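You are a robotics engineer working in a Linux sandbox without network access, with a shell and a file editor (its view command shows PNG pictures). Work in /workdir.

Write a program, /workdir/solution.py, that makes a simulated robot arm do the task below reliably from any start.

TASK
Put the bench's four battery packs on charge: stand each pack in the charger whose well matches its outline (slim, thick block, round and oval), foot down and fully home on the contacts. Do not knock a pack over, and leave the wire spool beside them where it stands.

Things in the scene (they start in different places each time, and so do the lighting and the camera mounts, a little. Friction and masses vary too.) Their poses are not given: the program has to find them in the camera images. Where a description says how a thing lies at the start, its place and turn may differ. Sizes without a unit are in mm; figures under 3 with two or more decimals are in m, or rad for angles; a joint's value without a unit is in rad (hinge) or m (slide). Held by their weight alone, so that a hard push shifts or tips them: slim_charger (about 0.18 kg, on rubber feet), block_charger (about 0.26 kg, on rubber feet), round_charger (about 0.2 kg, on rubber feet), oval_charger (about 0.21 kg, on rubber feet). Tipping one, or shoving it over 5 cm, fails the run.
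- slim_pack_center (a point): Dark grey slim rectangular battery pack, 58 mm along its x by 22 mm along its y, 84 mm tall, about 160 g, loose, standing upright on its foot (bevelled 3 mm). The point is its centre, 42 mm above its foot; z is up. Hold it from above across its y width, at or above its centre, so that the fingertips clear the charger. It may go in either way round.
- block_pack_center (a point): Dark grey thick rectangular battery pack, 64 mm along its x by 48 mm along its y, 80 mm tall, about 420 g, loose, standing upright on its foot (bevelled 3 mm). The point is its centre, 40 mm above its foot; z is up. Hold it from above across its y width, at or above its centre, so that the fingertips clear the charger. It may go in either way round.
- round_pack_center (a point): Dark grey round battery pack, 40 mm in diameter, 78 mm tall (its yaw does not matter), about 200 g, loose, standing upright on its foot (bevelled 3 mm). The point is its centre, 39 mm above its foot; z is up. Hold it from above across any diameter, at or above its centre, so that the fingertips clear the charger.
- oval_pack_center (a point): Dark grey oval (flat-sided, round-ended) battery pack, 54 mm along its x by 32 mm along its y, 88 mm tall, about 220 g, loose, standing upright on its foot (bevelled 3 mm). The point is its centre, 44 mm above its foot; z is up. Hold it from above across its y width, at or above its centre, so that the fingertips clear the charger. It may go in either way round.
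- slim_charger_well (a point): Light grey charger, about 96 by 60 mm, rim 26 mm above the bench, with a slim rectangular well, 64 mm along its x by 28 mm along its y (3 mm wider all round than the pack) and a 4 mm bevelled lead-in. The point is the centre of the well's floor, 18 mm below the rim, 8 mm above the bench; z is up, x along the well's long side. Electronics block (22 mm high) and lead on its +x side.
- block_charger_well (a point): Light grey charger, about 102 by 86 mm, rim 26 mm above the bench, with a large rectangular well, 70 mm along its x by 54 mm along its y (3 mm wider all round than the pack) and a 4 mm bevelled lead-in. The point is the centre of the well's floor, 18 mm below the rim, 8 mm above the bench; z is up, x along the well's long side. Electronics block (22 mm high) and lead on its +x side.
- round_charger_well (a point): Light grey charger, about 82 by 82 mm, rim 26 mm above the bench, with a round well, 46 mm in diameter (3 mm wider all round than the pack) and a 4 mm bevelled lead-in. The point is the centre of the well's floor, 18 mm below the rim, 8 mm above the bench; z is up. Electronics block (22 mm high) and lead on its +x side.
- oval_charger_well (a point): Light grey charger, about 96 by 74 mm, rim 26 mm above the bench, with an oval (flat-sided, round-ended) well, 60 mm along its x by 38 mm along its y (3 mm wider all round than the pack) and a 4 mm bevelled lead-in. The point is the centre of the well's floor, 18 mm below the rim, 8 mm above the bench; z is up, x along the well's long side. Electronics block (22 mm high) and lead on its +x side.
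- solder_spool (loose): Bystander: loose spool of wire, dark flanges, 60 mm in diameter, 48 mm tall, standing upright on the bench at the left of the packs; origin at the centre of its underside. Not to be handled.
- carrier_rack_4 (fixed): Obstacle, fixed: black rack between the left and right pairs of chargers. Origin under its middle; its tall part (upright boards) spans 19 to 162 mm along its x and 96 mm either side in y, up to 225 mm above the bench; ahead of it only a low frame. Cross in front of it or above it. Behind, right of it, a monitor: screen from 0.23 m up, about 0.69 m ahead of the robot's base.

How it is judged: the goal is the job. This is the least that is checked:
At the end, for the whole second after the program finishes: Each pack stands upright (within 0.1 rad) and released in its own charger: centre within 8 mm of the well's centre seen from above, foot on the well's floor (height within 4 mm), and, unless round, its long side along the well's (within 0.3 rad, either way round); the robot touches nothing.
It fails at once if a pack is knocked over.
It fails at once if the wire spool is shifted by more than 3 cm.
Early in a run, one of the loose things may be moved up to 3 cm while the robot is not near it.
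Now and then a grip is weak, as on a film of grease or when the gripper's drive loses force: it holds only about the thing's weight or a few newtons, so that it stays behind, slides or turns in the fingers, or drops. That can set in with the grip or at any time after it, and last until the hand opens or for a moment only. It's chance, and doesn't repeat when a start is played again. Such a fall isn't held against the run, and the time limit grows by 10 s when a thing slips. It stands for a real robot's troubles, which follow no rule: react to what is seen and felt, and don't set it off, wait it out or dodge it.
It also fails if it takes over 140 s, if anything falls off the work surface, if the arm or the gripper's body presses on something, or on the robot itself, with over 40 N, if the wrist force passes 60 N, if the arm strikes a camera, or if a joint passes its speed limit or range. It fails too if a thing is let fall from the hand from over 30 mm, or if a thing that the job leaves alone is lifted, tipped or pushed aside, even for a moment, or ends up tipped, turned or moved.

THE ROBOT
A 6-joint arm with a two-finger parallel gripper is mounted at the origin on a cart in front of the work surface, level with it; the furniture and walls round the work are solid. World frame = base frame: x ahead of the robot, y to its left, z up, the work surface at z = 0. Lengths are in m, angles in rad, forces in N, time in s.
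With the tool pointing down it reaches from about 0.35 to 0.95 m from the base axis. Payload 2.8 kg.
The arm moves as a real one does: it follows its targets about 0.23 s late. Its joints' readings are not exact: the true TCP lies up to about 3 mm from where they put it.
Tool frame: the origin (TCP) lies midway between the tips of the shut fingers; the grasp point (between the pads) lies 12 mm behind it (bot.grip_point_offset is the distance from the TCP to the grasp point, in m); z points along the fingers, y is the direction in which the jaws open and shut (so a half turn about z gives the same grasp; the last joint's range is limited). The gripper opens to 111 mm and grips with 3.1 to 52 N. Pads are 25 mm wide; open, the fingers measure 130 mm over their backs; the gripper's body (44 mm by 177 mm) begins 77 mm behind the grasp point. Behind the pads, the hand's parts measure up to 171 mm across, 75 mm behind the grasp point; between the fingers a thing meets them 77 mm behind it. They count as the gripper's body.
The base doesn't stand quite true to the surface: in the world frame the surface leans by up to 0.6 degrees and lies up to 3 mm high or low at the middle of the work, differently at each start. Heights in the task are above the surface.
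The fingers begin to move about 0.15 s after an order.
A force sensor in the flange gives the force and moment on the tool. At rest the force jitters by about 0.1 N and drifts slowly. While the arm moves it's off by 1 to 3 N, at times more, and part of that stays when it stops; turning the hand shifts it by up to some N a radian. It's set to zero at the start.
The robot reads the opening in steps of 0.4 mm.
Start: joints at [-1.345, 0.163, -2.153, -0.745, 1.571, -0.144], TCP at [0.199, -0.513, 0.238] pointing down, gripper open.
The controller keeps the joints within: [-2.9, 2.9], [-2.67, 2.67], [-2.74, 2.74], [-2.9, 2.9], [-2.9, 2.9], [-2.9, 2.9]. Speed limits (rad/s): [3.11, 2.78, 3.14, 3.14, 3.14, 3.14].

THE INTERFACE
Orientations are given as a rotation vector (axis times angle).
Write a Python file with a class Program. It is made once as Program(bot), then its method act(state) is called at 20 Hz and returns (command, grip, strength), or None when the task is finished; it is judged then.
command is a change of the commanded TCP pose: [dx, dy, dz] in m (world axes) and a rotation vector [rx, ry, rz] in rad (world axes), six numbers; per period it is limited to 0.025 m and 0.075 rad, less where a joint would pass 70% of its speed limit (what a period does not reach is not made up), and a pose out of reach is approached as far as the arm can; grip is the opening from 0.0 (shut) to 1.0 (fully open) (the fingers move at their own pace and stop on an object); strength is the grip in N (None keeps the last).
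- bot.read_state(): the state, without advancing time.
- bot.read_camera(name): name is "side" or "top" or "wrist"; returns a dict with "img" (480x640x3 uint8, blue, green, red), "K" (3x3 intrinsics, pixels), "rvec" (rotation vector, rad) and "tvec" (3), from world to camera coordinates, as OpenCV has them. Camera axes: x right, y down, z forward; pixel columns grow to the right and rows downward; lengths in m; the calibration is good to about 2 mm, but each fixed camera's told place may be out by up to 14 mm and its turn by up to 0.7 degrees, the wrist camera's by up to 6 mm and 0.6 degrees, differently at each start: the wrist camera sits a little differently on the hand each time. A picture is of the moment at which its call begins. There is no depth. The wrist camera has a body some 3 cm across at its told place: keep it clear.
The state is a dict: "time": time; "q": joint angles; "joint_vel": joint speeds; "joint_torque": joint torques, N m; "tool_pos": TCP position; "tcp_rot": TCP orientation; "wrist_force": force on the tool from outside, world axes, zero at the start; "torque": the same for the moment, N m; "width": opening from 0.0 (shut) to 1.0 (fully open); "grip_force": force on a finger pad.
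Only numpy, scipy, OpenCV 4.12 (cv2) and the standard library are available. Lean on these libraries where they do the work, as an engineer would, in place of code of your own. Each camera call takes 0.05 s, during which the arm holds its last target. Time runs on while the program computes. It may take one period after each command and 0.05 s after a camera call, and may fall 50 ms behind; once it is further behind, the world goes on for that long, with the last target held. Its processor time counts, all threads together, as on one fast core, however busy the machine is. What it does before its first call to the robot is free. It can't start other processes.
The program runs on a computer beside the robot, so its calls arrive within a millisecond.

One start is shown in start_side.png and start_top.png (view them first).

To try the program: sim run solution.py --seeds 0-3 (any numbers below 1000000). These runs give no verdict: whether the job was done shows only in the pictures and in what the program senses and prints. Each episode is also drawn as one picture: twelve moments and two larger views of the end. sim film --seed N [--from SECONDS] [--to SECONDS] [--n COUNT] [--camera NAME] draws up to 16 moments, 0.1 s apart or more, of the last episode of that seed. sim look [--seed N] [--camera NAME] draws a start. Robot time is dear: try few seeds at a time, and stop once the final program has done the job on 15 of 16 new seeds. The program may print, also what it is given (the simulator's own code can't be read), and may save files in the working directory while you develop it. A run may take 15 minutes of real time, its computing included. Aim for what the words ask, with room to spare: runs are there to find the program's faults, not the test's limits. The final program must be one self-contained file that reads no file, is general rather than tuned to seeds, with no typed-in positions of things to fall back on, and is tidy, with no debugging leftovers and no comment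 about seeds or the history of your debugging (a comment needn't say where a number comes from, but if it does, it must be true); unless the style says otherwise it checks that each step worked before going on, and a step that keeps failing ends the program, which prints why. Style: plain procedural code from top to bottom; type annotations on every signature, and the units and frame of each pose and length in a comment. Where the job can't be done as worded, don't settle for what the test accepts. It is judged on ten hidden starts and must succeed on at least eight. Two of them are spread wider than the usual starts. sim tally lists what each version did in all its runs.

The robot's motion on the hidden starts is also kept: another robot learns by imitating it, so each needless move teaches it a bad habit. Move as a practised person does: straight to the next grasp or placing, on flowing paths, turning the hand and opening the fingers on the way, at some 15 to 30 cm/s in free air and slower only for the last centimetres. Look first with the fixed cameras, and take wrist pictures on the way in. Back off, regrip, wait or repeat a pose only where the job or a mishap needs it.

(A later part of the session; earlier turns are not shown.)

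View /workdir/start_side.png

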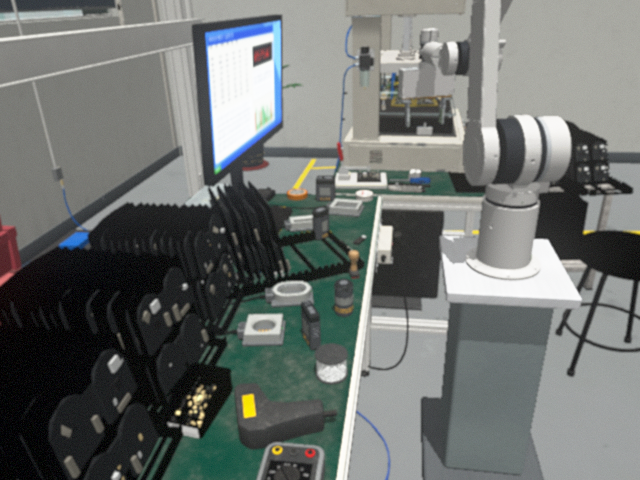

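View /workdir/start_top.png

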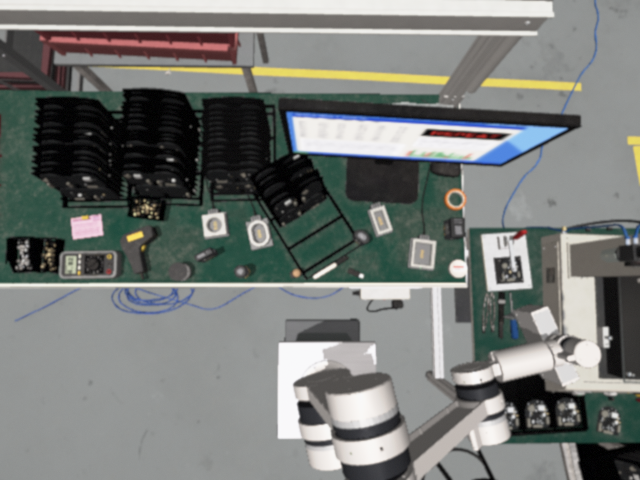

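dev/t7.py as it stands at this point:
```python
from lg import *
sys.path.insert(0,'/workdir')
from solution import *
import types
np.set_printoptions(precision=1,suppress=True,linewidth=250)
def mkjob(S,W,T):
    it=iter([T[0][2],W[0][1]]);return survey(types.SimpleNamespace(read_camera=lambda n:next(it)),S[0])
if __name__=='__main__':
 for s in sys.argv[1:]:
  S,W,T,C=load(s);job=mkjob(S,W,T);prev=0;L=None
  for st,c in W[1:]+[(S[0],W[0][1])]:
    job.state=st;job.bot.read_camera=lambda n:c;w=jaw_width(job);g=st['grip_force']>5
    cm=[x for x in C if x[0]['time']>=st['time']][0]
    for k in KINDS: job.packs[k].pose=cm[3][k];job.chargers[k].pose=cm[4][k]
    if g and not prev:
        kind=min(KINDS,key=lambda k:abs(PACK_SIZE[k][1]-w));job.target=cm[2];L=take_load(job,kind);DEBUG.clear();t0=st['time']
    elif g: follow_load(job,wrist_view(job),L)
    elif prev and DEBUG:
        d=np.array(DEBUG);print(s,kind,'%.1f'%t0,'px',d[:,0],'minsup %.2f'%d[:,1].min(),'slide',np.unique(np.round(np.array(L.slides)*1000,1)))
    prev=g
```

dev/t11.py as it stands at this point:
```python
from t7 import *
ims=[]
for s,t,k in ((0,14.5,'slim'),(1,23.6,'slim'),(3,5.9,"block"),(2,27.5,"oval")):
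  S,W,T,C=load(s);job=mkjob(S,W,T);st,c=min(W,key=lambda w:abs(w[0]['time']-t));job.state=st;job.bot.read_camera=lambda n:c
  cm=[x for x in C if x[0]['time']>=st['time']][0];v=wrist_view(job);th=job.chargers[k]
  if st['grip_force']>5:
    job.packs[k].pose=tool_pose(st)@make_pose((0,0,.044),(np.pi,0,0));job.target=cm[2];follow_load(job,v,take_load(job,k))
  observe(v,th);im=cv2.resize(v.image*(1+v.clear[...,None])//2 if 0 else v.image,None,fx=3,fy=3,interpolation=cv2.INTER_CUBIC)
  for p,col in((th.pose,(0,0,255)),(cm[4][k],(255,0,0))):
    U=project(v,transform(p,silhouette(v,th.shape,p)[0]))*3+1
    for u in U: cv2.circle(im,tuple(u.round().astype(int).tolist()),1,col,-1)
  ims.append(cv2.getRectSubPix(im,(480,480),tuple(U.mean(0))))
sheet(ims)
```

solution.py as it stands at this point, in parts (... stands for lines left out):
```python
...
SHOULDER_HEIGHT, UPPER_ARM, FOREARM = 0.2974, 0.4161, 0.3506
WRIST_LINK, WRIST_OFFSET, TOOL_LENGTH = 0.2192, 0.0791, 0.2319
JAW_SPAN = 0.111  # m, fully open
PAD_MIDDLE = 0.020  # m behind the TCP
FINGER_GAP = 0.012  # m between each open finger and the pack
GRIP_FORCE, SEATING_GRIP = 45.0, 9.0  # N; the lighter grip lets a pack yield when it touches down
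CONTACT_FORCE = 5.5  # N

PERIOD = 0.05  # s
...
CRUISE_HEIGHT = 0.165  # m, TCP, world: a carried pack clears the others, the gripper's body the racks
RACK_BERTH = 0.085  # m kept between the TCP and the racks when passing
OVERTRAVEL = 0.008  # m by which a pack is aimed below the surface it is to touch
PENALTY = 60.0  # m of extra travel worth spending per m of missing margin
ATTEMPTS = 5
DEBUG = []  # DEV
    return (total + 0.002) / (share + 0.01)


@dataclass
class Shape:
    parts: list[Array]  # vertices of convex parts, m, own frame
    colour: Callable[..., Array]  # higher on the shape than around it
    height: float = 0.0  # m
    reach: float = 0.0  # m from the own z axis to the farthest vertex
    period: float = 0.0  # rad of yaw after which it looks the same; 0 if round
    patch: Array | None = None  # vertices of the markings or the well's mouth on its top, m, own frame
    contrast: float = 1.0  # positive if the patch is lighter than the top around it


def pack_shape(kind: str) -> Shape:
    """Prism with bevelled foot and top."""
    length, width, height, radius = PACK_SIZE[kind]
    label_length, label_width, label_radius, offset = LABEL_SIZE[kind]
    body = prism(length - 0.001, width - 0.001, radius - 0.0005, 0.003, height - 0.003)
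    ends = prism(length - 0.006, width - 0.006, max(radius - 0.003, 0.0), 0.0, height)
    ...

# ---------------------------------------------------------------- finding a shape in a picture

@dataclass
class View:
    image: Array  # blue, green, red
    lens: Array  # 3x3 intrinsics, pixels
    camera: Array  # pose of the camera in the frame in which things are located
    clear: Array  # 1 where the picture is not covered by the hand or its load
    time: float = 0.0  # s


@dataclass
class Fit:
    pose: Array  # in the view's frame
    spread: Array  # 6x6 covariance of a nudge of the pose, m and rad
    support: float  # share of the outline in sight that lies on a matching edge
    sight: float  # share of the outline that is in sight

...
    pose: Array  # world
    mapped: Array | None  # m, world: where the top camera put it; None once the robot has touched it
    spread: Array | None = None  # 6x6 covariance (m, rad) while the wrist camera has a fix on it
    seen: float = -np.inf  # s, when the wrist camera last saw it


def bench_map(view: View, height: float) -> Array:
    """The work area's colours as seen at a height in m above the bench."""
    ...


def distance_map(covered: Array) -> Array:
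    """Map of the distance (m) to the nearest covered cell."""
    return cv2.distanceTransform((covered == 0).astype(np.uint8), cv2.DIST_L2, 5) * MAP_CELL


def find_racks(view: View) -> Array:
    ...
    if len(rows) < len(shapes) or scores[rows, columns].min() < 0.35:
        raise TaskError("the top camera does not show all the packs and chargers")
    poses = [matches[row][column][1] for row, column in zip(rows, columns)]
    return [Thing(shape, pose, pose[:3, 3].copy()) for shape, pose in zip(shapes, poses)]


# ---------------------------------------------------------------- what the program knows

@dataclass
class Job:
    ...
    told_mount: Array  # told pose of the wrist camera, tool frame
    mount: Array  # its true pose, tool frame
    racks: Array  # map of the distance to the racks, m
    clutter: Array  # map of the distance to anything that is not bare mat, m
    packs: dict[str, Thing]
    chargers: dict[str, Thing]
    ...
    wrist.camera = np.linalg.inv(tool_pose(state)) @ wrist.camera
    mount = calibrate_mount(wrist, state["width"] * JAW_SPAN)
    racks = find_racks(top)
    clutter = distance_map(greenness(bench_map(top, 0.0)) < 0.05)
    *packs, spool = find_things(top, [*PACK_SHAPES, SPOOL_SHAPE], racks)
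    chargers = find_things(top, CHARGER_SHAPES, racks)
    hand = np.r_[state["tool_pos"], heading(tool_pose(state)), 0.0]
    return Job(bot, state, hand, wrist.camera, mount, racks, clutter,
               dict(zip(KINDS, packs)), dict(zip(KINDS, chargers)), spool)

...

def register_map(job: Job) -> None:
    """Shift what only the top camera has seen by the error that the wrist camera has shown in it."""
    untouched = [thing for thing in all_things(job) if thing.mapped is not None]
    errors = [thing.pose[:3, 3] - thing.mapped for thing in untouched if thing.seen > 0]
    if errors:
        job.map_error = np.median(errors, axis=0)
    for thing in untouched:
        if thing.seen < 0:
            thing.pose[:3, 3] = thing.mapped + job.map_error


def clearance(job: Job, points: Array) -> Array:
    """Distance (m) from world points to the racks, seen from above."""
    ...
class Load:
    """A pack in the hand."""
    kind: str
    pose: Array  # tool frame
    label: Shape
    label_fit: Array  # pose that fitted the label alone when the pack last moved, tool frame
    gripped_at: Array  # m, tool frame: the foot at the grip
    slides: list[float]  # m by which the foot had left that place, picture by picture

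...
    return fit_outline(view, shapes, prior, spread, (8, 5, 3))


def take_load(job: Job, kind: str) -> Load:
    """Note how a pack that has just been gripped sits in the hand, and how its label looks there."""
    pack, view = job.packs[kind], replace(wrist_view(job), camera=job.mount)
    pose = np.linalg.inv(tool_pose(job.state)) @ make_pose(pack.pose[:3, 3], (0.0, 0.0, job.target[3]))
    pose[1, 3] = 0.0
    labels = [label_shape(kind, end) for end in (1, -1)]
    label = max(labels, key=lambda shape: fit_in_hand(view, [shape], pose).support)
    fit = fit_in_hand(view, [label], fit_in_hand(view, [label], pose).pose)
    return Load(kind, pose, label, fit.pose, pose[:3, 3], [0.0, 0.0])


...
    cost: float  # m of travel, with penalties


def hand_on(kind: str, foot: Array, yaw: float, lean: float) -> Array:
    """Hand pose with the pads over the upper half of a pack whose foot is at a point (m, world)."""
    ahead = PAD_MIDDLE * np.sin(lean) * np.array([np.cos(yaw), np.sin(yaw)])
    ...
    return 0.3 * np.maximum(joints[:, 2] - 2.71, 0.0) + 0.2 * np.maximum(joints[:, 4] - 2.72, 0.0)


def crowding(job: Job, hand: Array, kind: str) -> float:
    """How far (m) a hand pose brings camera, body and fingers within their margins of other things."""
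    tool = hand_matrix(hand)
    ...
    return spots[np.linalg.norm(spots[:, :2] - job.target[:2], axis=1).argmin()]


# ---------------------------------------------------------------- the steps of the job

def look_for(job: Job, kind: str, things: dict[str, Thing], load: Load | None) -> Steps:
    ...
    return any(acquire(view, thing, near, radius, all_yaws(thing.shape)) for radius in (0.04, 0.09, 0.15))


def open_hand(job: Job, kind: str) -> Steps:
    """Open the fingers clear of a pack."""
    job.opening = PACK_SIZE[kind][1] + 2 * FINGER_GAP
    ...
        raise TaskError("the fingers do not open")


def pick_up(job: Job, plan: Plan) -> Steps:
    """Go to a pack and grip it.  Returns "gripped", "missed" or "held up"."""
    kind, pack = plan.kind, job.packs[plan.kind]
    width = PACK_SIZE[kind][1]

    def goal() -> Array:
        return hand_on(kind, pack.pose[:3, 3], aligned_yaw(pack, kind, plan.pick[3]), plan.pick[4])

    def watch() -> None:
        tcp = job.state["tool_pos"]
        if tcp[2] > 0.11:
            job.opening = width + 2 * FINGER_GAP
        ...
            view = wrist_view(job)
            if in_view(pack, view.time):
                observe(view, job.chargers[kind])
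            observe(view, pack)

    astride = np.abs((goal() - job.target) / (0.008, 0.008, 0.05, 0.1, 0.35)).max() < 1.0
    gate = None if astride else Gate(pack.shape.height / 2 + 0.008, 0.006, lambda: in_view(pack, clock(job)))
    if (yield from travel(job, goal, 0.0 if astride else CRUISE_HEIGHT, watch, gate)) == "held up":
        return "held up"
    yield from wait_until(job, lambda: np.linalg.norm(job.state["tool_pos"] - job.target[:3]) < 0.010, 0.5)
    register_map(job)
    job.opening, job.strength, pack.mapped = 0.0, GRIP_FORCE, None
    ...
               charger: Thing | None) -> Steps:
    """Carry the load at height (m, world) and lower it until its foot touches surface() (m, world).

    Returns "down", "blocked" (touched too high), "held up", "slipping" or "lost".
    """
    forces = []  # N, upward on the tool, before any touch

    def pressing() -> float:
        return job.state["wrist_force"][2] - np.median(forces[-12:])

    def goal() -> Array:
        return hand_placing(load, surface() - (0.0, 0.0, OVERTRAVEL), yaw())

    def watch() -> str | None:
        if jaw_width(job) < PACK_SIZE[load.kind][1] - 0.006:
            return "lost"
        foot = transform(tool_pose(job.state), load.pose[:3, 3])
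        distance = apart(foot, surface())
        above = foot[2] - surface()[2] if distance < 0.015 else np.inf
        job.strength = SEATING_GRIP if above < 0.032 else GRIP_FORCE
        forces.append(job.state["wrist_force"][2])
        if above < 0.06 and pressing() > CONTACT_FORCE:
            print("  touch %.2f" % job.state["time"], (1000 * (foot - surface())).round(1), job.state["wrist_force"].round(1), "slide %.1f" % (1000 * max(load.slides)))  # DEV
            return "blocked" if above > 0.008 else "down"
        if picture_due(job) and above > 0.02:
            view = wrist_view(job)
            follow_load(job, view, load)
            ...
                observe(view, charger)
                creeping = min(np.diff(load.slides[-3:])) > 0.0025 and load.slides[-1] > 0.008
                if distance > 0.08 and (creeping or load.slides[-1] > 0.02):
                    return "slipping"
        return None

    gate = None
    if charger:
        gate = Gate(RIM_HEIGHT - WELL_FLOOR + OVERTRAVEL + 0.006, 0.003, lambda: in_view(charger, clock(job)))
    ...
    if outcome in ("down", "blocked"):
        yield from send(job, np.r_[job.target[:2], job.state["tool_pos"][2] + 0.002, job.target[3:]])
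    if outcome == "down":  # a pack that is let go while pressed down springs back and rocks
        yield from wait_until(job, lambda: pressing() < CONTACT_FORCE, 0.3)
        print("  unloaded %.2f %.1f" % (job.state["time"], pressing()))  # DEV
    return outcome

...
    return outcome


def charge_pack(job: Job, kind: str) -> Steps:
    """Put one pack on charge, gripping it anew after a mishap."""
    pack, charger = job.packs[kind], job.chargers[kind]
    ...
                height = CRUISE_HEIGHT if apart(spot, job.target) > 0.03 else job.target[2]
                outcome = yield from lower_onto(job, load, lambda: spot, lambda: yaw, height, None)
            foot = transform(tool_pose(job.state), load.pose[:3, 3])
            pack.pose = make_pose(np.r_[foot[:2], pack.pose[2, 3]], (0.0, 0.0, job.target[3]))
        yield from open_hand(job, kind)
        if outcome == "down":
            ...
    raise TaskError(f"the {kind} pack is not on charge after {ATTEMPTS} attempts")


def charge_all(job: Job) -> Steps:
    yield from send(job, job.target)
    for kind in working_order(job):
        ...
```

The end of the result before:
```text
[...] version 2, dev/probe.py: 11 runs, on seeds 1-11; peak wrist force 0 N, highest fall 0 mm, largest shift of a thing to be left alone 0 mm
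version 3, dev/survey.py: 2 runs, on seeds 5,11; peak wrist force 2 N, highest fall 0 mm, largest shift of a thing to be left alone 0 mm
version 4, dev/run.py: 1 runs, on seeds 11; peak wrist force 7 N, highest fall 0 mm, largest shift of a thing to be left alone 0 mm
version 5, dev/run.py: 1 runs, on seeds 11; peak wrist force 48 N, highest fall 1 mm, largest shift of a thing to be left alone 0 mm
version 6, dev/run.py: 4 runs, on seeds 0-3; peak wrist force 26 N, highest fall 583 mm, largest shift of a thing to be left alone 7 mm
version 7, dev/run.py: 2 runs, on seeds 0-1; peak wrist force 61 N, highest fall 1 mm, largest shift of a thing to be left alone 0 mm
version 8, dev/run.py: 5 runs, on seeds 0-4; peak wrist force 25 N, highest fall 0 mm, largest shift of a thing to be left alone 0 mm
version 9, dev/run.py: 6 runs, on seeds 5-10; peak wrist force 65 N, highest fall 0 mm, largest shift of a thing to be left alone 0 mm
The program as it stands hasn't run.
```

```bash
cd /workdir && cat dev/logger.py; ls; cat > dev/t11.py <<'E'
from t7 import *
for s in sys.argv[1:]:
  S,W,T,C=load(s);job=mkjob(S,W,T)
  im=T[0][2]['img'].copy();cv2.imwrite('/workdir/dev/z.png',cv2.resize(im,None,fx=2,fy=2))
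  for k in KINDS:
    print(s,k,(job.packs[k].pose[:2,3]*1000),'%.2f'%heading(job.packs[k].pose),'%.3f'%clearance(job,job.packs[k].pose[:3,3]),'|',(job.chargers[k].pose[:2,3]*1000),'%.2f'%heading(job.chargers[k].pose),'%.3f'%clearance(job,job.chargers[k].pose[:3,3]))
E
OMP_NUM_THREADS=1 python3 dev/t11.py 2 5 6 7 9 10 11 8
```

View /workdir/dev/z.png

```text

import pickle as _pk, os as _os, time as _tm
_P=Program
class _Bot:
    def __init__(s,b,f): s.b=b;s.f=f
    def read_state(s): return s.b.read_state()
    def read_camera(s,n):
        c=s.b.read_camera(n)
        if s.f.tell()>5e7: s.k=getattr(s,'k',0)+1; s.f=open('/workdir/dev/log_%d.pkl.%02d'%(_os.getpid(),s.k),'wb',buffering=0)
        _pk.dump(('cam',n,c),s.f); return c
class Program:
    def __init__(s,bot):
        s.f=open('/workdir/dev/log_%d.pkl'%_os.getpid(),'wb',buffering=0); print('LOG',_os.getpid())
        _pk.dump(('st',bot.read_state(),None,None),s.f)
        s.b=_Bot(bot,s.f);s.p=_P(s.b)
    def act(s,st):
        _pk.dump(('st',st,None,None),s.b.f)
        r=s.p.act(st)
        j=getattr(s.p,'job',None)
        if j is not None: _pk.dump(('cmd',r,j.target.copy(),{k:t.pose for k,t in j.packs.items()},{k:t.pose for k,t in j.chargers.items()}),s.b.f)
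        return r
dev
pics
solution.py
start_side.png
start_top.png
2 slim [531.  322.9] 1.05 0.127 | [438.8 233. ] 0.00 0.132
2 block [ 455.7 -298.8] 0.26 0.359 | [442.2 509.4] 0.26 0.149
2 round [ 375. -244.] 0.00 0.365 | [ 567.1 -336.9] -0.26 0.365
2 oval [519.1 425.1] -1.57 0.129 | [ 513.4 -135.9] 0.26 0.196
5 slim [ 405.2 -241.2] -0.26 0.332 | [520.1 256.7] -0.26 0.094
5 block [467.7  91.5] 0.52 0.086 | [532.1 404.2] 0.26 0.111
5 round [375.2 257.2] 0.00 0.191 | [498.6 -88.2] -0.26 0.158
5 oval [ 504.  -214.2] 0.26 0.251 | [ 503.5 -360.7] 0.00 0.393
6 slim [ 393. -175.] 0.79 0.292 | [ 468.5 -243.9] 0.00 0.294
6 block [405.5 317.4] 0.52 0.207 | [525.7 431.1] 0.00 0.107
6 round [ 387. -325.] 0.00 0.408 | [ 537. -364.] 0.00 0.387
6 oval [459.1  68.1] -0.26 0.104 | [540.5 313.7] 0.00 0.105
7 slim [ 441.  -300.6] -1.31 0.364 | [ 515.6 -411.6] -0.26 0.444
7 block [420.4 187.8] -0.52 0.126 | [517.4 283.8] 0.00 0.117
7 round [366.2 263. ] 0.00 0.204 | [540.4 -63.8] 0.00 0.118
7 oval [ 386.8 -331.2] -1.05 0.420 | [462.2 410. ] -0.26 0.180
9 slim [ 389.7 -204.9] -0.79 0.332 | [ 501.6 -352. ] 0.00 0.393
9 block [458.4 166.9] 0.26 0.094 | [514.  268.9] -0.26 0.105
9 round [396.  376.9] 0.00 0.262 | [516.3 401.3] 0.26 0.141
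9 oval [ 464.9 -270.9] -0.79 0.336 | [ 510.4 -121. ] 0.00 0.189
10 slim [428.9 184.9] 0.79 0.110 | [ 471.5 -261.7] 0.26 0.308
10 block [507.8 -75.9] 0.52 0.147 | [498.8 419. ] -0.26 0.141
10 round [402. 251.] 0.00 0.159 | [ 501.1 -390.6] 0.00 0.417
10 oval [ 381.  -313.1] 1.05 0.402 | [528.4 263. ] 0.00 0.084
11 slim [396. 293.] -0.52 0.182 | [512.6 -91. ] 0.00 0.139
11 block [ 501.4 -362.3] -1.31 0.387 | [ 508.  -220.4] -0.26 0.246
11 round [423. 158.] 0.00 0.096 | [531.2 343.8] 0.26 0.096
11 oval [ 369.  -211.2] 0.26 0.323 | [510.2 479. ] 0.00 0.091
8 slim [ 387. -193.] -1.57 0.309 | [ 515.8 -321.8] -0.26 0.344
8 block [491.4  95.6] -0.79 0.062 | [ 548.4 -195.5] -0.26 0.212
8 round [ 483.  -414.8] 0.00 0.444 | [441.3 232.8] 0.00 0.130
8 oval [510.  320.2] -0.79 0.138 | [483.8 469.7] 0.00 0.138
```

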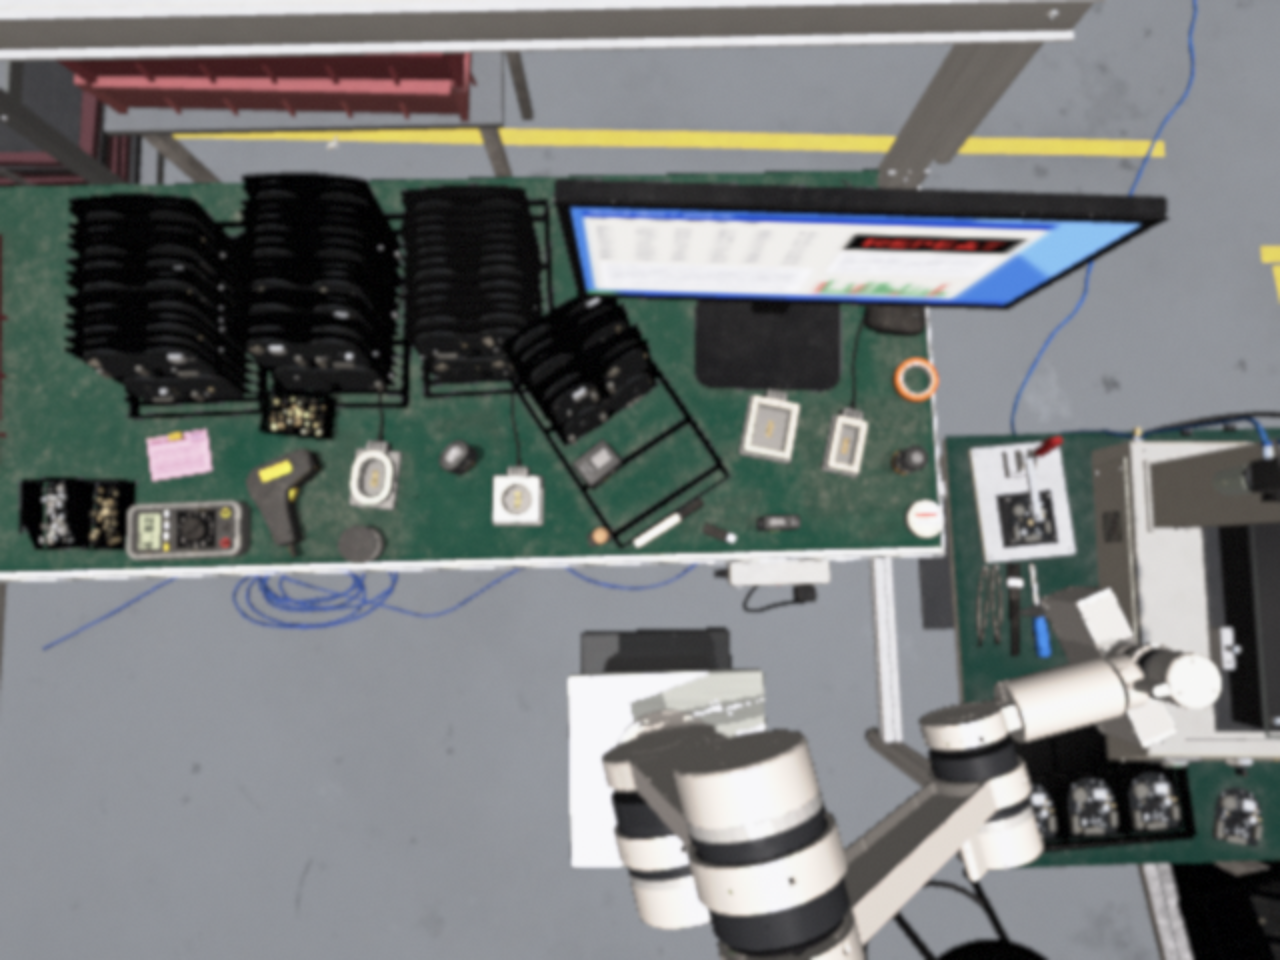

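```bash
cd /workdir && cat > dev/t12.py <<'E'
from t7 import *
import solution as so
def signed(c): return so.distance_map(c)-so.distance_map(c==0)
for s in sys.argv[1:]:
  S,W,T,C=load(s);job=mkjob(S,W,T)
  job.racks=signed((job.racks==0).astype(np.uint8))
  m0={k:job.chargers[k].pose[:3,3].copy() for k in KINDS}
  job.map_error=np.median([C[-1][4][k][:3,3]-m0[k] for k in KINDS if np.abs(C[-1][4][k][:3,3]-m0[k]).max()>1e-9],axis=0) 
  body=np.array([(x,y,-0.089) for x in(-.022,.022) for y in np.linspace(-.088,.088,9)])
  R=[]
  for st in S:
    t=tool_pose(st);b=transform(t,body);c=(t@job.mount)[:3,3]
    cb=np.hypot(np.maximum(clearance(job,b),0),np.maximum(b[:,2]-.225,0))+np.minimum(clearance(job,b),0)*(b[:,2]<.228)
    cc=np.hypot(max(clearance(job,c),0),max(c[2]-.225,0))
    R.append((st['time'],cb.min(),cc,t[2,3],clearance(job,b).min(),np.linalg.norm(st['wrist_force'])))
  R=np.array(R);i=R[:,1].argmin();j=R[:,2].argmin()
  print(s,'err',job.map_error*1000,'body %.1f t%.1f z%.3f'%(R[i,1]*1000,R[i,0],R[i,3]),'cam %.1f t%.1f z%.3f'%(R[j,2]*1000,R[j,0],R[j,3]),job.mount[:3,3]*1000)
  if s=='8': print((R[-12:]*[1,1000,1000,1000,1000,1]))
  if s in('8','10'):
    im=so.bench_map(make_view(T[0][2]),0.).astype(np.uint8);im=cv2.resize(im,None,fx=3,fy=3)
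    cs,_=cv2.findContours(cv2.resize((job.racks<=0).astype(np.uint8),None,fx=3,fy=3,interpolation=0),0,1);cv2.drawContours(im,cs,-1,(0,0,255),1)
    for sp in (0.008,):
      cs,_=cv2.findContours(cv2.resize((job.clutter>.045).astype(np.uint8),None,fx=3,fy=3,interpolation=0),0,1);cv2.drawContours(im,cs,-1,(0,255,255),1)
    cv2.imwrite(f'/workdir/dev/z{s}.png',im[::-1,::-1])
cv2.imwrite('/workdir/dev/z.png',np.vstack([cv2.imread(f'/workdir/dev/z{s}.png') for s in(8,10)]))
E
OMP_NUM_THREADS=1 python3 dev/t12.py 2 5 6 7 9 10 8
```

View /workdir/dev/z.png

```text
2 err [-11.3  -3.1   3.3] body 26.8 t26.5 z0.163 cam 70.1 t14.4 z0.060 [  80.    -0.2 -163.6]
5 err [7.4 0.8 2.2] body 19.2 t7.5 z0.058 cam 39.5 t10.4 z0.049 [  71.8   -0.7 -165.2]
6 err [-1.5  4.9  3.7] body 12.0 t16.2 z0.093 cam 24.0 t20.0 z0.066 [  76.    -1.1 -158.4]
7 err [-3.9  2.3  4. ] body 25.8 t20.6 z0.086 cam 48.0 t18.4 z0.051 [  76.3    2.  -161.3]
9 err [-13.8  -4.    0.4] body 39.5 t19.1 z0.054 cam 55.8 t19.1 z0.054 [  76.    -1.7 -161.1]
10 err [ 1.3 -3.   4.8] body 22.2 t9.5 z0.140 cam 69.6 t18.0 z0.050 [  79.4    4.2 -165.6]
8 err [-2.3  6.5  2.1] body 19.2 t16.5 z0.155 cam 65.9 t7.5 z0.063 [  77.1    2.7 -161.5]
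[[ 15.8  95.7 114.  165.   91.1   5.6]
 [ 15.9  91.8 110.  165.3  86.9   6.7]
 [ 15.9  88.4 107.4 165.4  83.4   5.4]
 [ 16.   78.3 102.8 165.5  72.6   4.3]
 [ 16.1  71.8 103.2 165.8  65.3   4.5]
 [ 16.1  62.7 103.5 166.   55.2   3.3]
 [ 16.2  46.7 106.8 166.   36.    4.3]
 [ 16.3  39.2 109.  165.9  25.8   2.5]
 [ 16.3  34.4 111.1 166.1  16.8   4.1]
 [ 16.4  28.5 110.9 163.9  -6.6   2.5]
 [ 16.5  24.7 109.  160.1 -12.6   2.4]
 [ 16.5  19.2 104.8 154.5 -16.8   2.2]]
```

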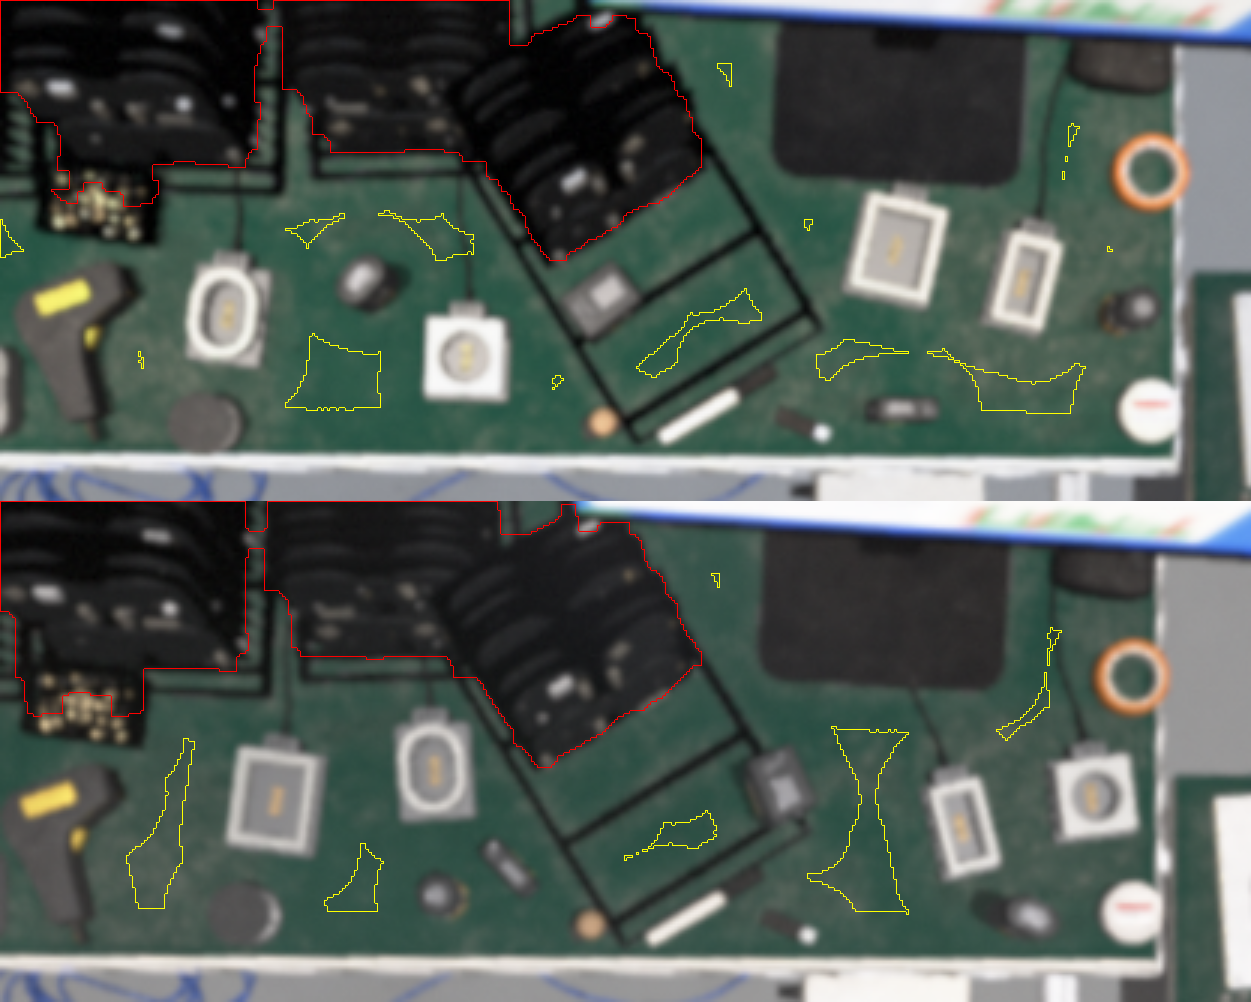

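```bash
cd /workdir && grep -h "touch\|unloaded" dev/out.txt | head -60; cp solution.py dev/v9.py; cat > dev/ed1.py <<'E'
import re
s=open('/workdir/solution.py').read()
def rep(a,b):
    global s
    assert s.count(a)==1,(s.count(a),a)
    s=s.replace(a,b)
def between(a,b,new):
    global s
    i=s.index(a);j=s.index(b,i);s=s[:i]+new+s[j:]
rep('''GRIP_FORCE, SEATING_GRIP = 45.0, 9.0  # N; the lighter grip lets a pack yield when it touches down
''','''GRIP_FORCE, SEATING_GRIP, RELEASE_GRIP = 45.0, 9.0, 3.1  # N; a light grip lets a pack yield when it touches down
''')
rep('''PENALTY = 60.0''','''LEANS = (0.0, 0.15, 0.3, 0.45)  # rad
MARGIN, LEAST_ROOM = 0.012, 0.002  # m wanted, and m needed, between the hand and other things
PENALTY = 60.0''')
rep('''    """Map of the distance (m) to the nearest covered cell."""
    return cv2.distanceTransform((covered == 0).astype(np.uint8), cv2.DIST_L2, 5) * MAP_CELL
''','''    """Map of the distance (m) to the edge of the covered cells, negative inside them."""
    outside, inside = (cv2.distanceTransform(cells.astype(np.uint8), cv2.DIST_L2, 5)
                       for cells in (covered == 0, covered != 0))
    return (outside - inside) * MAP_CELL
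''')
rep('''    seen: float = -np.inf  # s, when the wrist camera last saw it
''','''    seen: float = -np.inf  # s, when the wrist camera last saw it
    map_error: Array | None = None  # m, world: where the wrist camera found it less where it was mapped
''')
rep('''    clutter = distance_map(greenness(bench_map(top, 0.0)) < 0.05)
    *packs, spool = find_things(top, [*PACK_SHAPES, SPOOL_SHAPE], racks)
    chargers = find_things(top, CHARGER_SHAPES, racks)
''','''    *packs, spool = find_things(top, [*PACK_SHAPES, SPOOL_SHAPE], racks)
    chargers = find_things(top, CHARGER_SHAPES, racks)
    clutter = find_clutter(top, packs)
''')
rep('''# ---------------------------------------------------------------- what the program knows
''','''def find_clutter(view: View, packs: list[Thing]) -> Array:
    """Map of the distance (m) to whatever covers the mat, other than the packs."""
    covered = (greenness(view.image.astype(np.float32)) < 0.05).astype(np.uint8)
    for pack in packs:
        fill_hull(covered, project(view, transform(pack.pose, pack.shape.parts[0] * (1.3, 1.4, 1.1))), 0)
    return distance_map(bench_map(replace(view, image=covered), 0.0))


# ---------------------------------------------------------------- what the program knows
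''')
rep("    return [Thing(shape, pose, pose[:3, 3].copy()) for shape, pose in zip(shapes, poses)]\n\n\n","    return [Thing(shape, pose, pose[:3, 3].copy()) for shape, pose in zip(shapes, poses)]\n\n\n")
rep("clutter: Array  # map of the distance to anything that is not bare mat, m","clutter: Array  # map of the distance to whatever covers the mat other than the packs, m")
rep('''    untouched = [thing for thing in all_things(job) if thing.mapped is not None]
    errors = [thing.pose[:3, 3] - thing.mapped for thing in untouched if thing.seen > 0]
    if errors:
        job.map_error = np.median(errors, axis=0)
    for thing in untouched:
''','''    untouched = [thing for thing in all_things(job) if thing.mapped is not None]
    for thing in untouched:
        if thing.seen > 0:
            thing.map_error = thing.pose[:3, 3] - thing.mapped
    errors = [thing.map_error for thing in all_things(job) if thing.map_error is not None]
    if errors:
        job.map_error = np.median(errors, axis=0)
    for thing in untouched:
''')
rep('''    kind: str
    pose: Array  # tool frame
    label: Shape
''','''    kind: str
    width: float  # m between the pads
    pose: Array  # tool frame
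    label: Shape
''')
rep('''def take_load(job: Job, kind: str) -> Load:
    """Note how a pack that has just been gripped sits in the hand, and how its label looks there."""
''','''def take_load(job: Job, kind: str, yaw: float) -> Load:
    """Note how a pack just gripped at a yaw (rad, world) sits in the hand, and how its label looks."""
''')
rep("(0.0, 0.0, job.target[3]))\n    pose[1, 3]","(0.0, 0.0, yaw))\n    pose[1, 3]")
rep("return Load(kind, pose, label,","return Load(kind, jaw_width(job), pose, label,")
between('@dataclass\nclass Plan','def hand_on','''@dataclass
class Plan:
    kind: str
    twist: float  # rad from the pack's length to the hand's yaw: 0 across its width, pi/2 by its ends
    pick: Array  # hand pose
    put: Array  # hand pose
    cost: float  # m of travel, with penalties


def grip_width(kind: str, twist: float) -> float:
    """Size (m) of a pack between the pads."""
    return PACK_SIZE[kind][0 if twist else 1]


''')
between('def crowding','# ---------------------------------------------------------------- the steps','''def rack_room(job: Job, hand: Array) -> float:
    """Least distance (m) from the camera and the gripper's body to the racks and the monitor."""
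    tool = hand_matrix(hand)
    camera = (tool @ job.mount)[:3, 3]
    body = np.array([(x, y, -0.089) for x in (-0.022, 0.022) for y in np.linspace(-0.088, 0.088, 7)])
    return min(clearance(job, transform(tool, body)).min(), clearance(job, camera) - CAMERA_RADIUS,
               MONITOR_X - camera[0] - 2 * CAMERA_RADIUS)


def finger_room(hand: Array, width: float, others: list[Thing]) -> float:
    """Least distance (m) from the fingers, open around a width in m, to some packs or the spool."""
    back = width / 2 + FINGER_GAP + 0.010
    tips = np.array([(x, y, 0.0) for x in (-0.013, 0.0, 0.013) for y in (-back, back)])
    tips, room = transform(hand_matrix(hand), tips), np.inf
    for other in others:
        local = np.abs((tips - other.pose[:3, 3]) @ other.pose[:3, :2])
        to_box = np.linalg.norm(np.maximum(local - other.shape.parts[0].max(axis=0)[:2], 0.0), axis=1)
        room = min(room, np.maximum(to_box, np.linalg.norm(local, axis=1) - other.shape.reach).min())
    return room


def hand_room(job: Job, hand: Array, kind: str, twist: float) -> float:
    """Least distance (m) from the hand, open around a pack, to anything else."""
    others = [job.spool] + [pack for name, pack in job.packs.items() if name != kind]
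    return min(rack_room(job, hand), finger_room(hand, grip_width(kind, twist), others))


def grasps(kind: str, foot: Array, yaw: float, lean: float) -> Array:
    """The hand poses that hold a pack with its foot at a point (m, world) and the jaws square to yaw."""
    yaws = wrap(np.arange(12) * np.pi / 6) if kind == "round" else wrap(yaw) + np.arange(-1, 2) * np.pi
    return np.array([hand_on(kind, foot, turned, lean) for turned in yaws if abs(turned) < 3.8])


def plan_grasp(job: Job, kind: str, twist: float) -> Plan:
    """The hand poses at a pack and at its charger with the least turning and leaning that is safe."""
    start, pack, charger = job.target, job.packs[kind], job.chargers[kind]
    ways = crossing(job, start, pack.pose[:3, 3]), crossing(job, pack.pose[:3, 3], charger.pose[:3, 3])

    def options(thing: Thing, foot: Array, lean: float) -> list[tuple[Array, float]]:
        hands = grasps(kind, foot, heading(thing.pose) + twist, lean)
        shortfalls = [max(MARGIN - hand_room(job, hand, kind, twist), 0.0) for hand in hands]
        return list(zip(hands, PENALTY * (strain(hands) + shortfalls)))

    def leg_cost(way: Array, first: Array, second: Array) -> float:
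        hands = np.c_[way, np.full(len(way), CRUISE_HEIGHT), np.linspace(first[3:], second[3:], len(way))]
        return np.linalg.norm((second - first) * METRIC) + PENALTY * strain(hands).max()

    best = Plan(kind, twist, start, start, np.inf)
    for lean in LEANS:
        puts = options(charger, well_floor(charger), lean)
        for pick, pick_penalty in options(pack, pack.pose[:3, 3], lean):
            so_far = lean + pick_penalty + leg_cost(ways[0], start, pick)
            for put, put_penalty in [(pick, 0.0)] if twist else puts:
                cost = so_far + put_penalty + 0.05 * abs(put[3])
                if cost < best.cost:
                    cost += 0.0 if twist else leg_cost(ways[1], pick, put)
                    best = min(best, Plan(kind, twist, pick, put, cost), key=lambda plan: plan.cost)
        if best.cost < lean + 0.15 + sum(apart(way[0], way[-1]) for way in ways):
            break
    return best


def choose_plan(job: Job, kind: str) -> Plan:
    """A grasp across the pack's width or, if the hand has no room for that, one to draw it out."""
    register_map(job)
    for twist in (0.0, np.pi / 2):
        plan = plan_grasp(job, kind, twist)
        if min(hand_room(job, hand, kind, twist) for hand in (plan.pick, plan.put)) > LEAST_ROOM:
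            return plan
    raise TaskError(f"the hand has no room at the {kind} pack or its charger")


def working_order(job: Job) -> tuple[str, ...]:
    """The order of the packs with the least empty-handed travel that leaves the fingers room."""
    hindrance = {}  # m of margin that the fingers lack at one pack while another still stands
    for (kind, pack), (other, neighbour) in itertools.permutations(job.packs.items(), 2):
        hands = grasps(kind, pack.pose[:3, 3], heading(pack.pose), 0.0)
        room = max(finger_room(hand, grip_width(kind, 0.0), [neighbour]) for hand in hands)
        hindrance[kind, other] = max(MARGIN - room, 0.0)

    def cost(order: tuple[str, ...]) -> float:
        starts = [job.target] + [job.chargers[kind].pose[:3, 3] for kind in order]
        empty_travel = sum(apart(job.packs[kind].pose[:3, 3], start) for kind, start in zip(order, starts))
        return empty_travel + PENALTY * sum(hindrance[pair] for pair in itertools.combinations(order, 2))

    return min(itertools.permutations(KINDS), key=cost)


def free_spot(job: Job, plan: Plan) -> Array:
    """The nearest place (m, world) to stand the held pack with room to grip it across its width."""
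    pack = job.packs[plan.kind]
    cells = np.argwhere((job.clutter > pack.shape.reach + 0.005) & (job.racks > 0.11))
    spots = np.c_[cells * MAP_CELL + WORK_AREA[0], np.zeros(len(cells))] + job.map_error
    usable = strain(np.c_[spots + (0.0, 0.0, 0.045), np.tile(job.target[3:], (len(spots), 1))]) == 0
    for thing in all_things(job):
        if thing is not pack:
            usable &= np.linalg.norm(spots[:, :2] - thing.pose[:2, 3], axis=1) > thing.shape.reach + 0.065
    spots = spots[usable] if plan.twist else np.vstack([pack.pose[:3, 3], spots[usable]])
    if len(spots) == 0:
        raise TaskError(f"there is no free place to stand the {plan.kind} pack")
    return spots[np.linalg.norm(spots[:, :2] - job.target[:2], axis=1).argmin()]


''')
rep("PAD_MIDDLE = ","CAMERA_RADIUS = 0.016  # m\nPAD_MIDDLE = ")
between('def open_hand','def pick_up','''def open_hand(job: Job, width: float) -> Steps:
    """Open the fingers clear of a pack that measures width (m) between them."""
    job.opening, job.strength = width + 2 * FINGER_GAP, GRIP_FORCE
    if not (yield from wait_until(job, lambda: jaw_width(job) > width + 0.008, 2.0)):
        raise TaskError("the fingers do not open")


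''')
rep('Returns "gripped", "missed" or "held up"."""','Returns "gripped", "missed", "held up" or "crowded"."""')
rep('''    width = PACK_SIZE[kind][1]

    def goal() -> Array:
        return hand_on(kind, pack.pose[:3, 3], aligned_yaw(pack, kind, plan.pick[3]), plan.pick[4])

    def watch() -> None:
''','''    width = grip_width(kind, plan.twist)

    def goal() -> Array:
        yaw = aligned_yaw(pack, kind, plan.pick[3] - plan.twist) + plan.twist
        return hand_on(kind, pack.pose[:3, 3], yaw, plan.pick[4])

    def watch() -> str | None:
''')
rep('''            observe(view, pack)

''','''            observe(view, pack)
            if job.target[2] > 0.14 and rack_room(job, goal()) < 0.0:
                return "crowded"
        return None

''')
rep('''    if (yield from travel(job, goal, 0.0 if astride else CRUISE_HEIGHT, watch, gate)) == "held up":
        return "held up"
''','''    outcome = yield from travel(job, goal, 0.0 if astride else CRUISE_HEIGHT, watch, gate)
    if outcome != "arrived":
        return outcome
''')
rep('''"held up", "slipping" or "lost".
    """
    forces = []  # N, upward on the tool, before any touch

    def pressing() -> float:
        return job.state["wrist_force"][2] - np.median(forces[-12:])
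''','''"held up", "crowded", "slipping" or "lost".
    """
    forces = []  # N, upward on the tool
    touches = []  # m above the surface, for each period of the present touch

    def pressing() -> float:
        return job.state["wrist_force"][2] - np.median(forces[-12:])
''')
rep("if jaw_width(job) < PACK_SIZE[load.kind][1] - 0.006:","if jaw_width(job) < load.width - 0.006:")
rep('''        forces.append(job.state["wrist_force"][2])
        if above < 0.06 and pressing() > CONTACT_FORCE:
''','''        if forces and above < 0.06 and pressing() > CONTACT_FORCE:
            touches.append(above)
''')
rep('''            return "blocked" if above > 0.008 else "down"
''','''            if touches[0] < 0.003 or len(touches) == 3:  # a brush with the lead-in passes sooner
                return "blocked" if touches[0] > 0.008 else "down"
            return None
        touches.clear()
        forces.append(job.state["wrist_force"][2])
''')
rep('''                    return "slipping"
''','''                    return "slipping"
                if job.target[2] > 0.14 and rack_room(job, goal()) < 0.0:
                    return "crowded"
''')
rep('''        yield from wait_until(job, lambda: pressing() < CONTACT_FORCE, 0.3)
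''','''        job.strength = RELEASE_GRIP
        yield from wait_until(job, lambda: pressing() < CONTACT_FORCE, 0.25)
''')
between('def charge_pack','def charge_all','''def stand_on_bench(job: Job, plan: Plan, load: Load) -> Steps:
    """Lower the load onto the nearest free place on the bench; returns as lower_onto."""
    spot, yaw = free_spot(job, plan), job.target[3]
    height = CRUISE_HEIGHT if apart(spot, job.target) > 0.03 else job.target[2]
    return (yield from lower_onto(job, load, lambda: spot, lambda: yaw, height, None))


def charge_pack(job: Job, kind: str) -> Steps:
    """Put one pack on charge, gripping it anew after a mishap."""
    pack, charger = job.packs[kind], job.chargers[kind]
    for _ in range(ATTEMPTS):
        plan = choose_plan(job, kind)
        print(kind, plan.twist, plan.pick.round(3), plan.put.round(3), round(plan.cost, 2))  # DEV
        outcome = yield from pick_up(job, plan)
        if outcome == "crowded":
            continue
        if outcome == "gripped":
            load = take_load(job, kind, job.target[3] - plan.twist)
            outcome = "in a tight spot" if plan.twist else (yield from seat(job, plan, load))
            if outcome == "down":
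                yield from open_hand(job, load.width)
                pack.pose = nudge(charger.pose, np.array([0.0, 0.0, WELL_FLOOR, 0.0, 0.0, 0.0]))
                if (yield from wait_until(job, lambda: is_seated(job, wrist_view(job), kind), 0.8)):
                    return
                outcome = "not seated"
            elif outcome != "lost":
                print(f"{kind} pack: {outcome}, standing it on the bench for a new grip")
                outcome = yield from stand_on_bench(job, plan, load)
            foot = transform(tool_pose(job.state), load.pose[:3, 3])
            pack.pose = make_pose(np.r_[foot[:2], pack.pose[2, 3]], (0.0, 0.0, job.target[3] - plan.twist))
        yield from open_hand(job, grip_width(kind, plan.twist))
        if outcome == "down":
            continue
        print(f"{kind} pack: {outcome}, looking for it")
        pack.spread = None
        found = yield from look_for(job, kind, job.packs, None)
        over_charger = charger.seen > 0 and apart(job.target, well_floor(charger)) < 0.1
        if over_charger and is_seated(job, wrist_view(job), kind):
            return
        if not found:
            raise TaskError(f"the {kind} pack is not to be seen standing")
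    raise TaskError(f"the {kind} pack is not on charge after {ATTEMPTS} attempts")


''')
open('/workdir/solution.py','w').write(s)
E
python3 dev/ed1.py; cat > dev/t13.py <<'E'
from t7 import *
import time
np.set_printoptions(precision=2)
for s in sys.argv[1:]:
  S,W,T,C=load(s);job=mkjob(S,W,T)
  t=time.process_time();o=working_order(job);print(s,o,'%.3f'%(time.process_time()-t))
  for k in o:
    t=time.process_time();p=choose_plan(job,k);t=time.process_time()-t
    job.target=p.pick;sp=free_spot(job,replace(p,twist=1))
    print('  ',k,p.twist,p.pick,p.put,'cost %.2f room %.0f %.0f t %.3f spot %.3f'%(p.cost,1000*hand_room(job,p.pick,k,p.twist),1000*hand_room(job,p.put,k,p.twist),t,apart(sp,p.pick)))
    job.target=p.put;job.packs[k].pose=job.chargers[k].pose;job.packs[k].mapped=None
E
OMP_NUM_THREADS=1 python3 dev/t13.py 2 5 6 7 8 9 10 11
```

```text
      touch 7.40 [-1.4 -1.1  3.2] [-8.1 -6.2 16.3] slide 0.0
      unloaded 7.65 0.4
      touch 14.20 [-0.1 -0.2  0.4] [-7.7 -8.1  6.6] slide 0.0
      unloaded 14.55 8.2
      touch 20.65 [-1.5 -0.4 11.5] [-6.4 -6.8  7.4] slide 0.0
      touch 21.95 [ 0.4 -0.9 -1.1] [-8.  -2.3 15. ] slide 0.0
      unloaded 22.20 -0.6
      touch 27.35 [-0.5 -0.5 -0. ] [-3.  -2.4  4.5] slide 0.0
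      unloaded 27.65 2.6
      touch 5.77 [ 0.3 -0.8 -0.4] [-6.9  2.7 13.9] slide 0.0
      unloaded 6.07 3.4
      touch 11.97 [ 2.2  3.  12.9] [-10.1  -4.7  18.8] slide 1.6
      touch 13.02 [-1.9  1.4  6.4] [-3.1  2.4 11.5] slide 1.6
      unloaded 13.27 -0.6
      touch 20.27 [ 2.3  1.  -1.8] [-13.9  -5.8  15.1] slide 0.0
      unloaded 20.57 1.3
      touch 26.32 [ 1.5  1.2 -0.2] [-14.6  -6.4  11. ] slide 0.0
      unloaded 26.72 2.7
      touch 6.42 [-0.3 -1.1  1. ] [-9.1  5.3 14.2] slide 0.0
      unloaded 6.77 17.7
      touch 15.07 [0.8 1.3 0.3] [-6.1 -2.1 12.2] slide 0.0
      unloaded 15.42 12.6
      touch 21.37 [0.3 1.2 1.7] [-11.1   0.   15.4] slide 0.0
      unloaded 21.72 0.5
      touch 28.17 [-0.7 -1.7  0.2] [-6.4  1.4  6. ] slide 0.0
      unloaded 28.47 4.2
      touch 7.83 [ 0.4 -0.2 -2.2] [ 6.1 -1.6 11.4] slide 0.0
      unloaded 8.08 1.3
      touch 13.48 [ 1.5  0.3 -1.5] [ 4.2 -5.4 16.8] slide 0.0
      unloaded 13.78 4.3
      touch 6.79 [ 0.2 -1.5  2.2] [-7.3  8.7 15.4] slide 0.0
      unloaded 7.14 2.0
      touch 12.84 [ 1.4 -1.2  0.5] [-6.2  7.4 17.5] slide 0.0
      unloaded 13.04 1.6
      touch 18.64 [-1.6 -0.6  0.1] [-11.5   2.3  13.4] slide 0.0
      unloaded 18.89 0.4
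      touch 24.54 [ 0.7 -0.4  0.8] [-7.  -4.8 13.9] slide 0.0
      unloaded 24.89 5.3
      touch 8.16 [ 0.3 -0.2 -4.5] [ 2.1 -3.3  7.2] slide 0.0
      unloaded 8.41 1.4
      touch 14.96 [ 0.9 -1.  -3. ] [-2.7  0.6 15.7] slide 0.0
      unloaded 15.21 0.7
      touch 22.36 [1.2 0.2 1. ] [-7.5 -9.  13.8] slide 0.0
      unloaded 22.71 4.8
      touch 30.16 [ 0.9 -0.6 -2.3] [-1.6  2.1 13.3] slide 0.0
      unloaded 30.46 4.3
2 ('round', 'block', 'slim', 'oval') 0.018
   round 0.0 [ 0.38 -0.24  0.04 -1.05  0.  ] [ 0.57 -0.34  0.05 -1.05  0.  ] cost 0.64 room 49 46 t 0.067 spot 0.015
   block 0.0 [ 0.46 -0.3   0.04  0.26  0.  ] [0.44 0.51 0.05 0.26 0.  ] cost 1.16 room 67 41 t 0.029 spot 0.006
   slim 0.0 [0.53 0.32 0.04 1.05 0.  ] [0.44 0.23 0.05 0.   0.  ] cost 0.56 room 41 60 t 0.024 spot 0.000
   oval 0.0 [0.52 0.43 0.05 1.57 0.  ] [ 0.51 -0.14  0.05  0.26  0.  ] cost 1.09 room 38 67 t 0.031 spot 0.017
5 ('slim', 'block', 'round', 'oval') 0.019
   slim 0.0 [ 0.41 -0.24  0.04 -0.26  0.  ] [ 0.52  0.26  0.05 -0.26  0.  ] cost 0.98 room 51 17 t 0.019 spot 0.000
   block 0.0 [0.47 0.09 0.04 0.52 0.15] [0.53 0.4  0.05 0.26 0.15] cost 0.75 room 22 48 t 0.025 spot 0.028
   round 0.0 [0.38 0.26 0.04 0.   0.  ] [ 0.5  -0.09  0.05  0.    0.  ] cost 0.60 room 109 64 t 0.067 spot 0.000
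   oval 0.0 [ 0.5  -0.21  0.05  0.26  0.  ] [ 0.5  -0.36  0.05  0.    0.  ] cost 0.30 room 67 83 t 0.018 spot 0.000
6 ('round', 'slim', 'oval', 'block') 0.020
   round 0.0 [ 0.39 -0.33  0.04 -1.05  0.  ] [ 0.54 -0.36  0.05 -1.05  0.  ] cost 0.54 room 97 82 t 0.059 spot 0.007
   slim 0.0 [ 0.39 -0.18  0.04  0.79  0.  ] [ 0.47 -0.24  0.05  0.    0.  ] cost 0.71 room 184 84 t 0.026 spot 0.039
   oval 0.0 [ 0.46  0.07  0.05 -0.26  0.  ] [0.54 0.31 0.05 0.   0.  ] cost 0.58 room 33 14 t 0.015 spot 0.007
   block 0.0 [0.41 0.32 0.04 0.52 0.  ] [0.53 0.43 0.05 0.   0.  ] cost 0.39 room 51 17 t 0.013 spot 0.001
7 ('slim', 'oval', 'block', 'round') 0.015
   slim 0.0 [ 0.44 -0.3   0.04 -1.31  0.  ] [ 0.52 -0.41  0.05 -0.26  0.  ] cost 0.70 room 12 69 t 0.018 spot 0.029
   oval 0.0 [ 0.39 -0.33  0.05 -1.05  0.  ] [ 0.46  0.41  0.05 -0.26  0.  ] cost 1.02 room 96 60 t 0.013 spot 0.000
   block 0.0 [ 0.42  0.19  0.04 -0.52  0.  ] [0.52 0.28 0.05 0.   0.  ] cost 0.42 room 38 33 t 0.014 spot 0.000
   round 0.0 [0.37 0.26 0.04 0.   0.  ] [ 0.54 -0.06  0.05  0.    0.  ] cost 0.52 room 107 41 t 0.048 spot 0.000
8 ('round', 'oval', 'block', 'slim') 0.015
   round 0.0 [ 0.48 -0.41  0.04 -1.05  0.  ] [ 0.44  0.23  0.05 -0.52  0.  ] cost 1.05 room 139 37 t 0.054 spot 0.022
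   oval 0.0 [ 0.51  0.32  0.05 -0.79  0.  ] [0.48 0.47 0.05 0.   0.  ] cost 0.37 room 53 56 t 0.014 spot 0.011
   block 0.0 [ 0.5   0.09  0.04 -0.79  0.45] [ 0.56 -0.2   0.05 -0.26  0.45] cost 1.55 room 7 103 t 0.024 spot 0.050
   slim 0.0 [ 0.39 -0.19  0.04 -1.57  0.  ] [ 0.52 -0.32  0.05 -0.26  0.  ] cost 0.75 room 92 68 t 0.028 spot 0.000
9 ('slim', 'oval', 'block', 'round') 0.014
   slim 0.0 [ 0.39 -0.2   0.04 -0.79  0.  ] [ 0.5  -0.35  0.05  0.    0.  ] cost 0.69 room 64 27 t 0.013 spot 0.003
   oval 0.0 [ 0.46 -0.27  0.05 -0.79  0.  ] [ 0.51 -0.12  0.05  0.    0.  ] cost 0.45 room 43 72 t 0.019 spot 0.032
   block 0.0 [0.46 0.17 0.04 0.26 0.  ] [ 0.51  0.27  0.05 -0.26  0.  ] cost 0.48 room 18 39 t 0.017 spot 0.020
   round 0.0 [ 0.4   0.38  0.04 -1.05  0.  ] [ 0.52  0.4   0.05 -1.05  0.  ] cost 0.42 room 22 57 t 0.054 spot 0.018
10 ('oval', 'slim', 'block', 'round') 0.021
   oval 0.0 [ 0.38 -0.32  0.05 -2.09  0.3 ] [0.53 0.26 0.05 0.   0.3 ] cost 1.48 room 226 15 t 0.046 spot 0.016
   slim 0.0 [0.43 0.18 0.04 0.79 0.  ] [ 0.47 -0.26  0.05  0.26  0.  ] cost 0.72 room 16 109 t 0.017 spot 0.019
   block 0.0 [ 0.51 -0.08  0.04  0.52  0.  ] [ 0.5   0.42  0.05 -0.26  0.  ] cost 0.74 room 53 56 t 0.022 spot 0.001
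   round 0.0 [0.4  0.25 0.04 0.   0.  ] [ 0.5  -0.39  0.05  0.    0.  ] cost 0.85 room 84 77 t 0.086 spot 0.000
11 ('block', 'oval', 'round', 'slim') 0.014
   block 0.0 [ 0.5  -0.36  0.04 -1.31  0.  ] [ 0.51 -0.22  0.05 -0.26  0.  ] cost 0.69 room 135 72 t 0.018 spot 0.001
   oval 0.0 [ 0.37 -0.21  0.05  0.26  0.  ] [0.51 0.48 0.05 3.14 0.  ] cost 1.33 room 81 34 t 0.033 spot 0.000
   round 0.0 [0.42 0.16 0.04 2.62 0.  ] [0.53 0.34 0.05 2.62 0.  ] cost 0.70 room 62 49 t 0.060 spot 0.015
   slim 0.0 [0.4  0.29 0.04 2.62 0.  ] [ 0.51 -0.09  0.05  0.    0.  ] cost 0.89 room 57 64 t 0.029 spot 0.000
```

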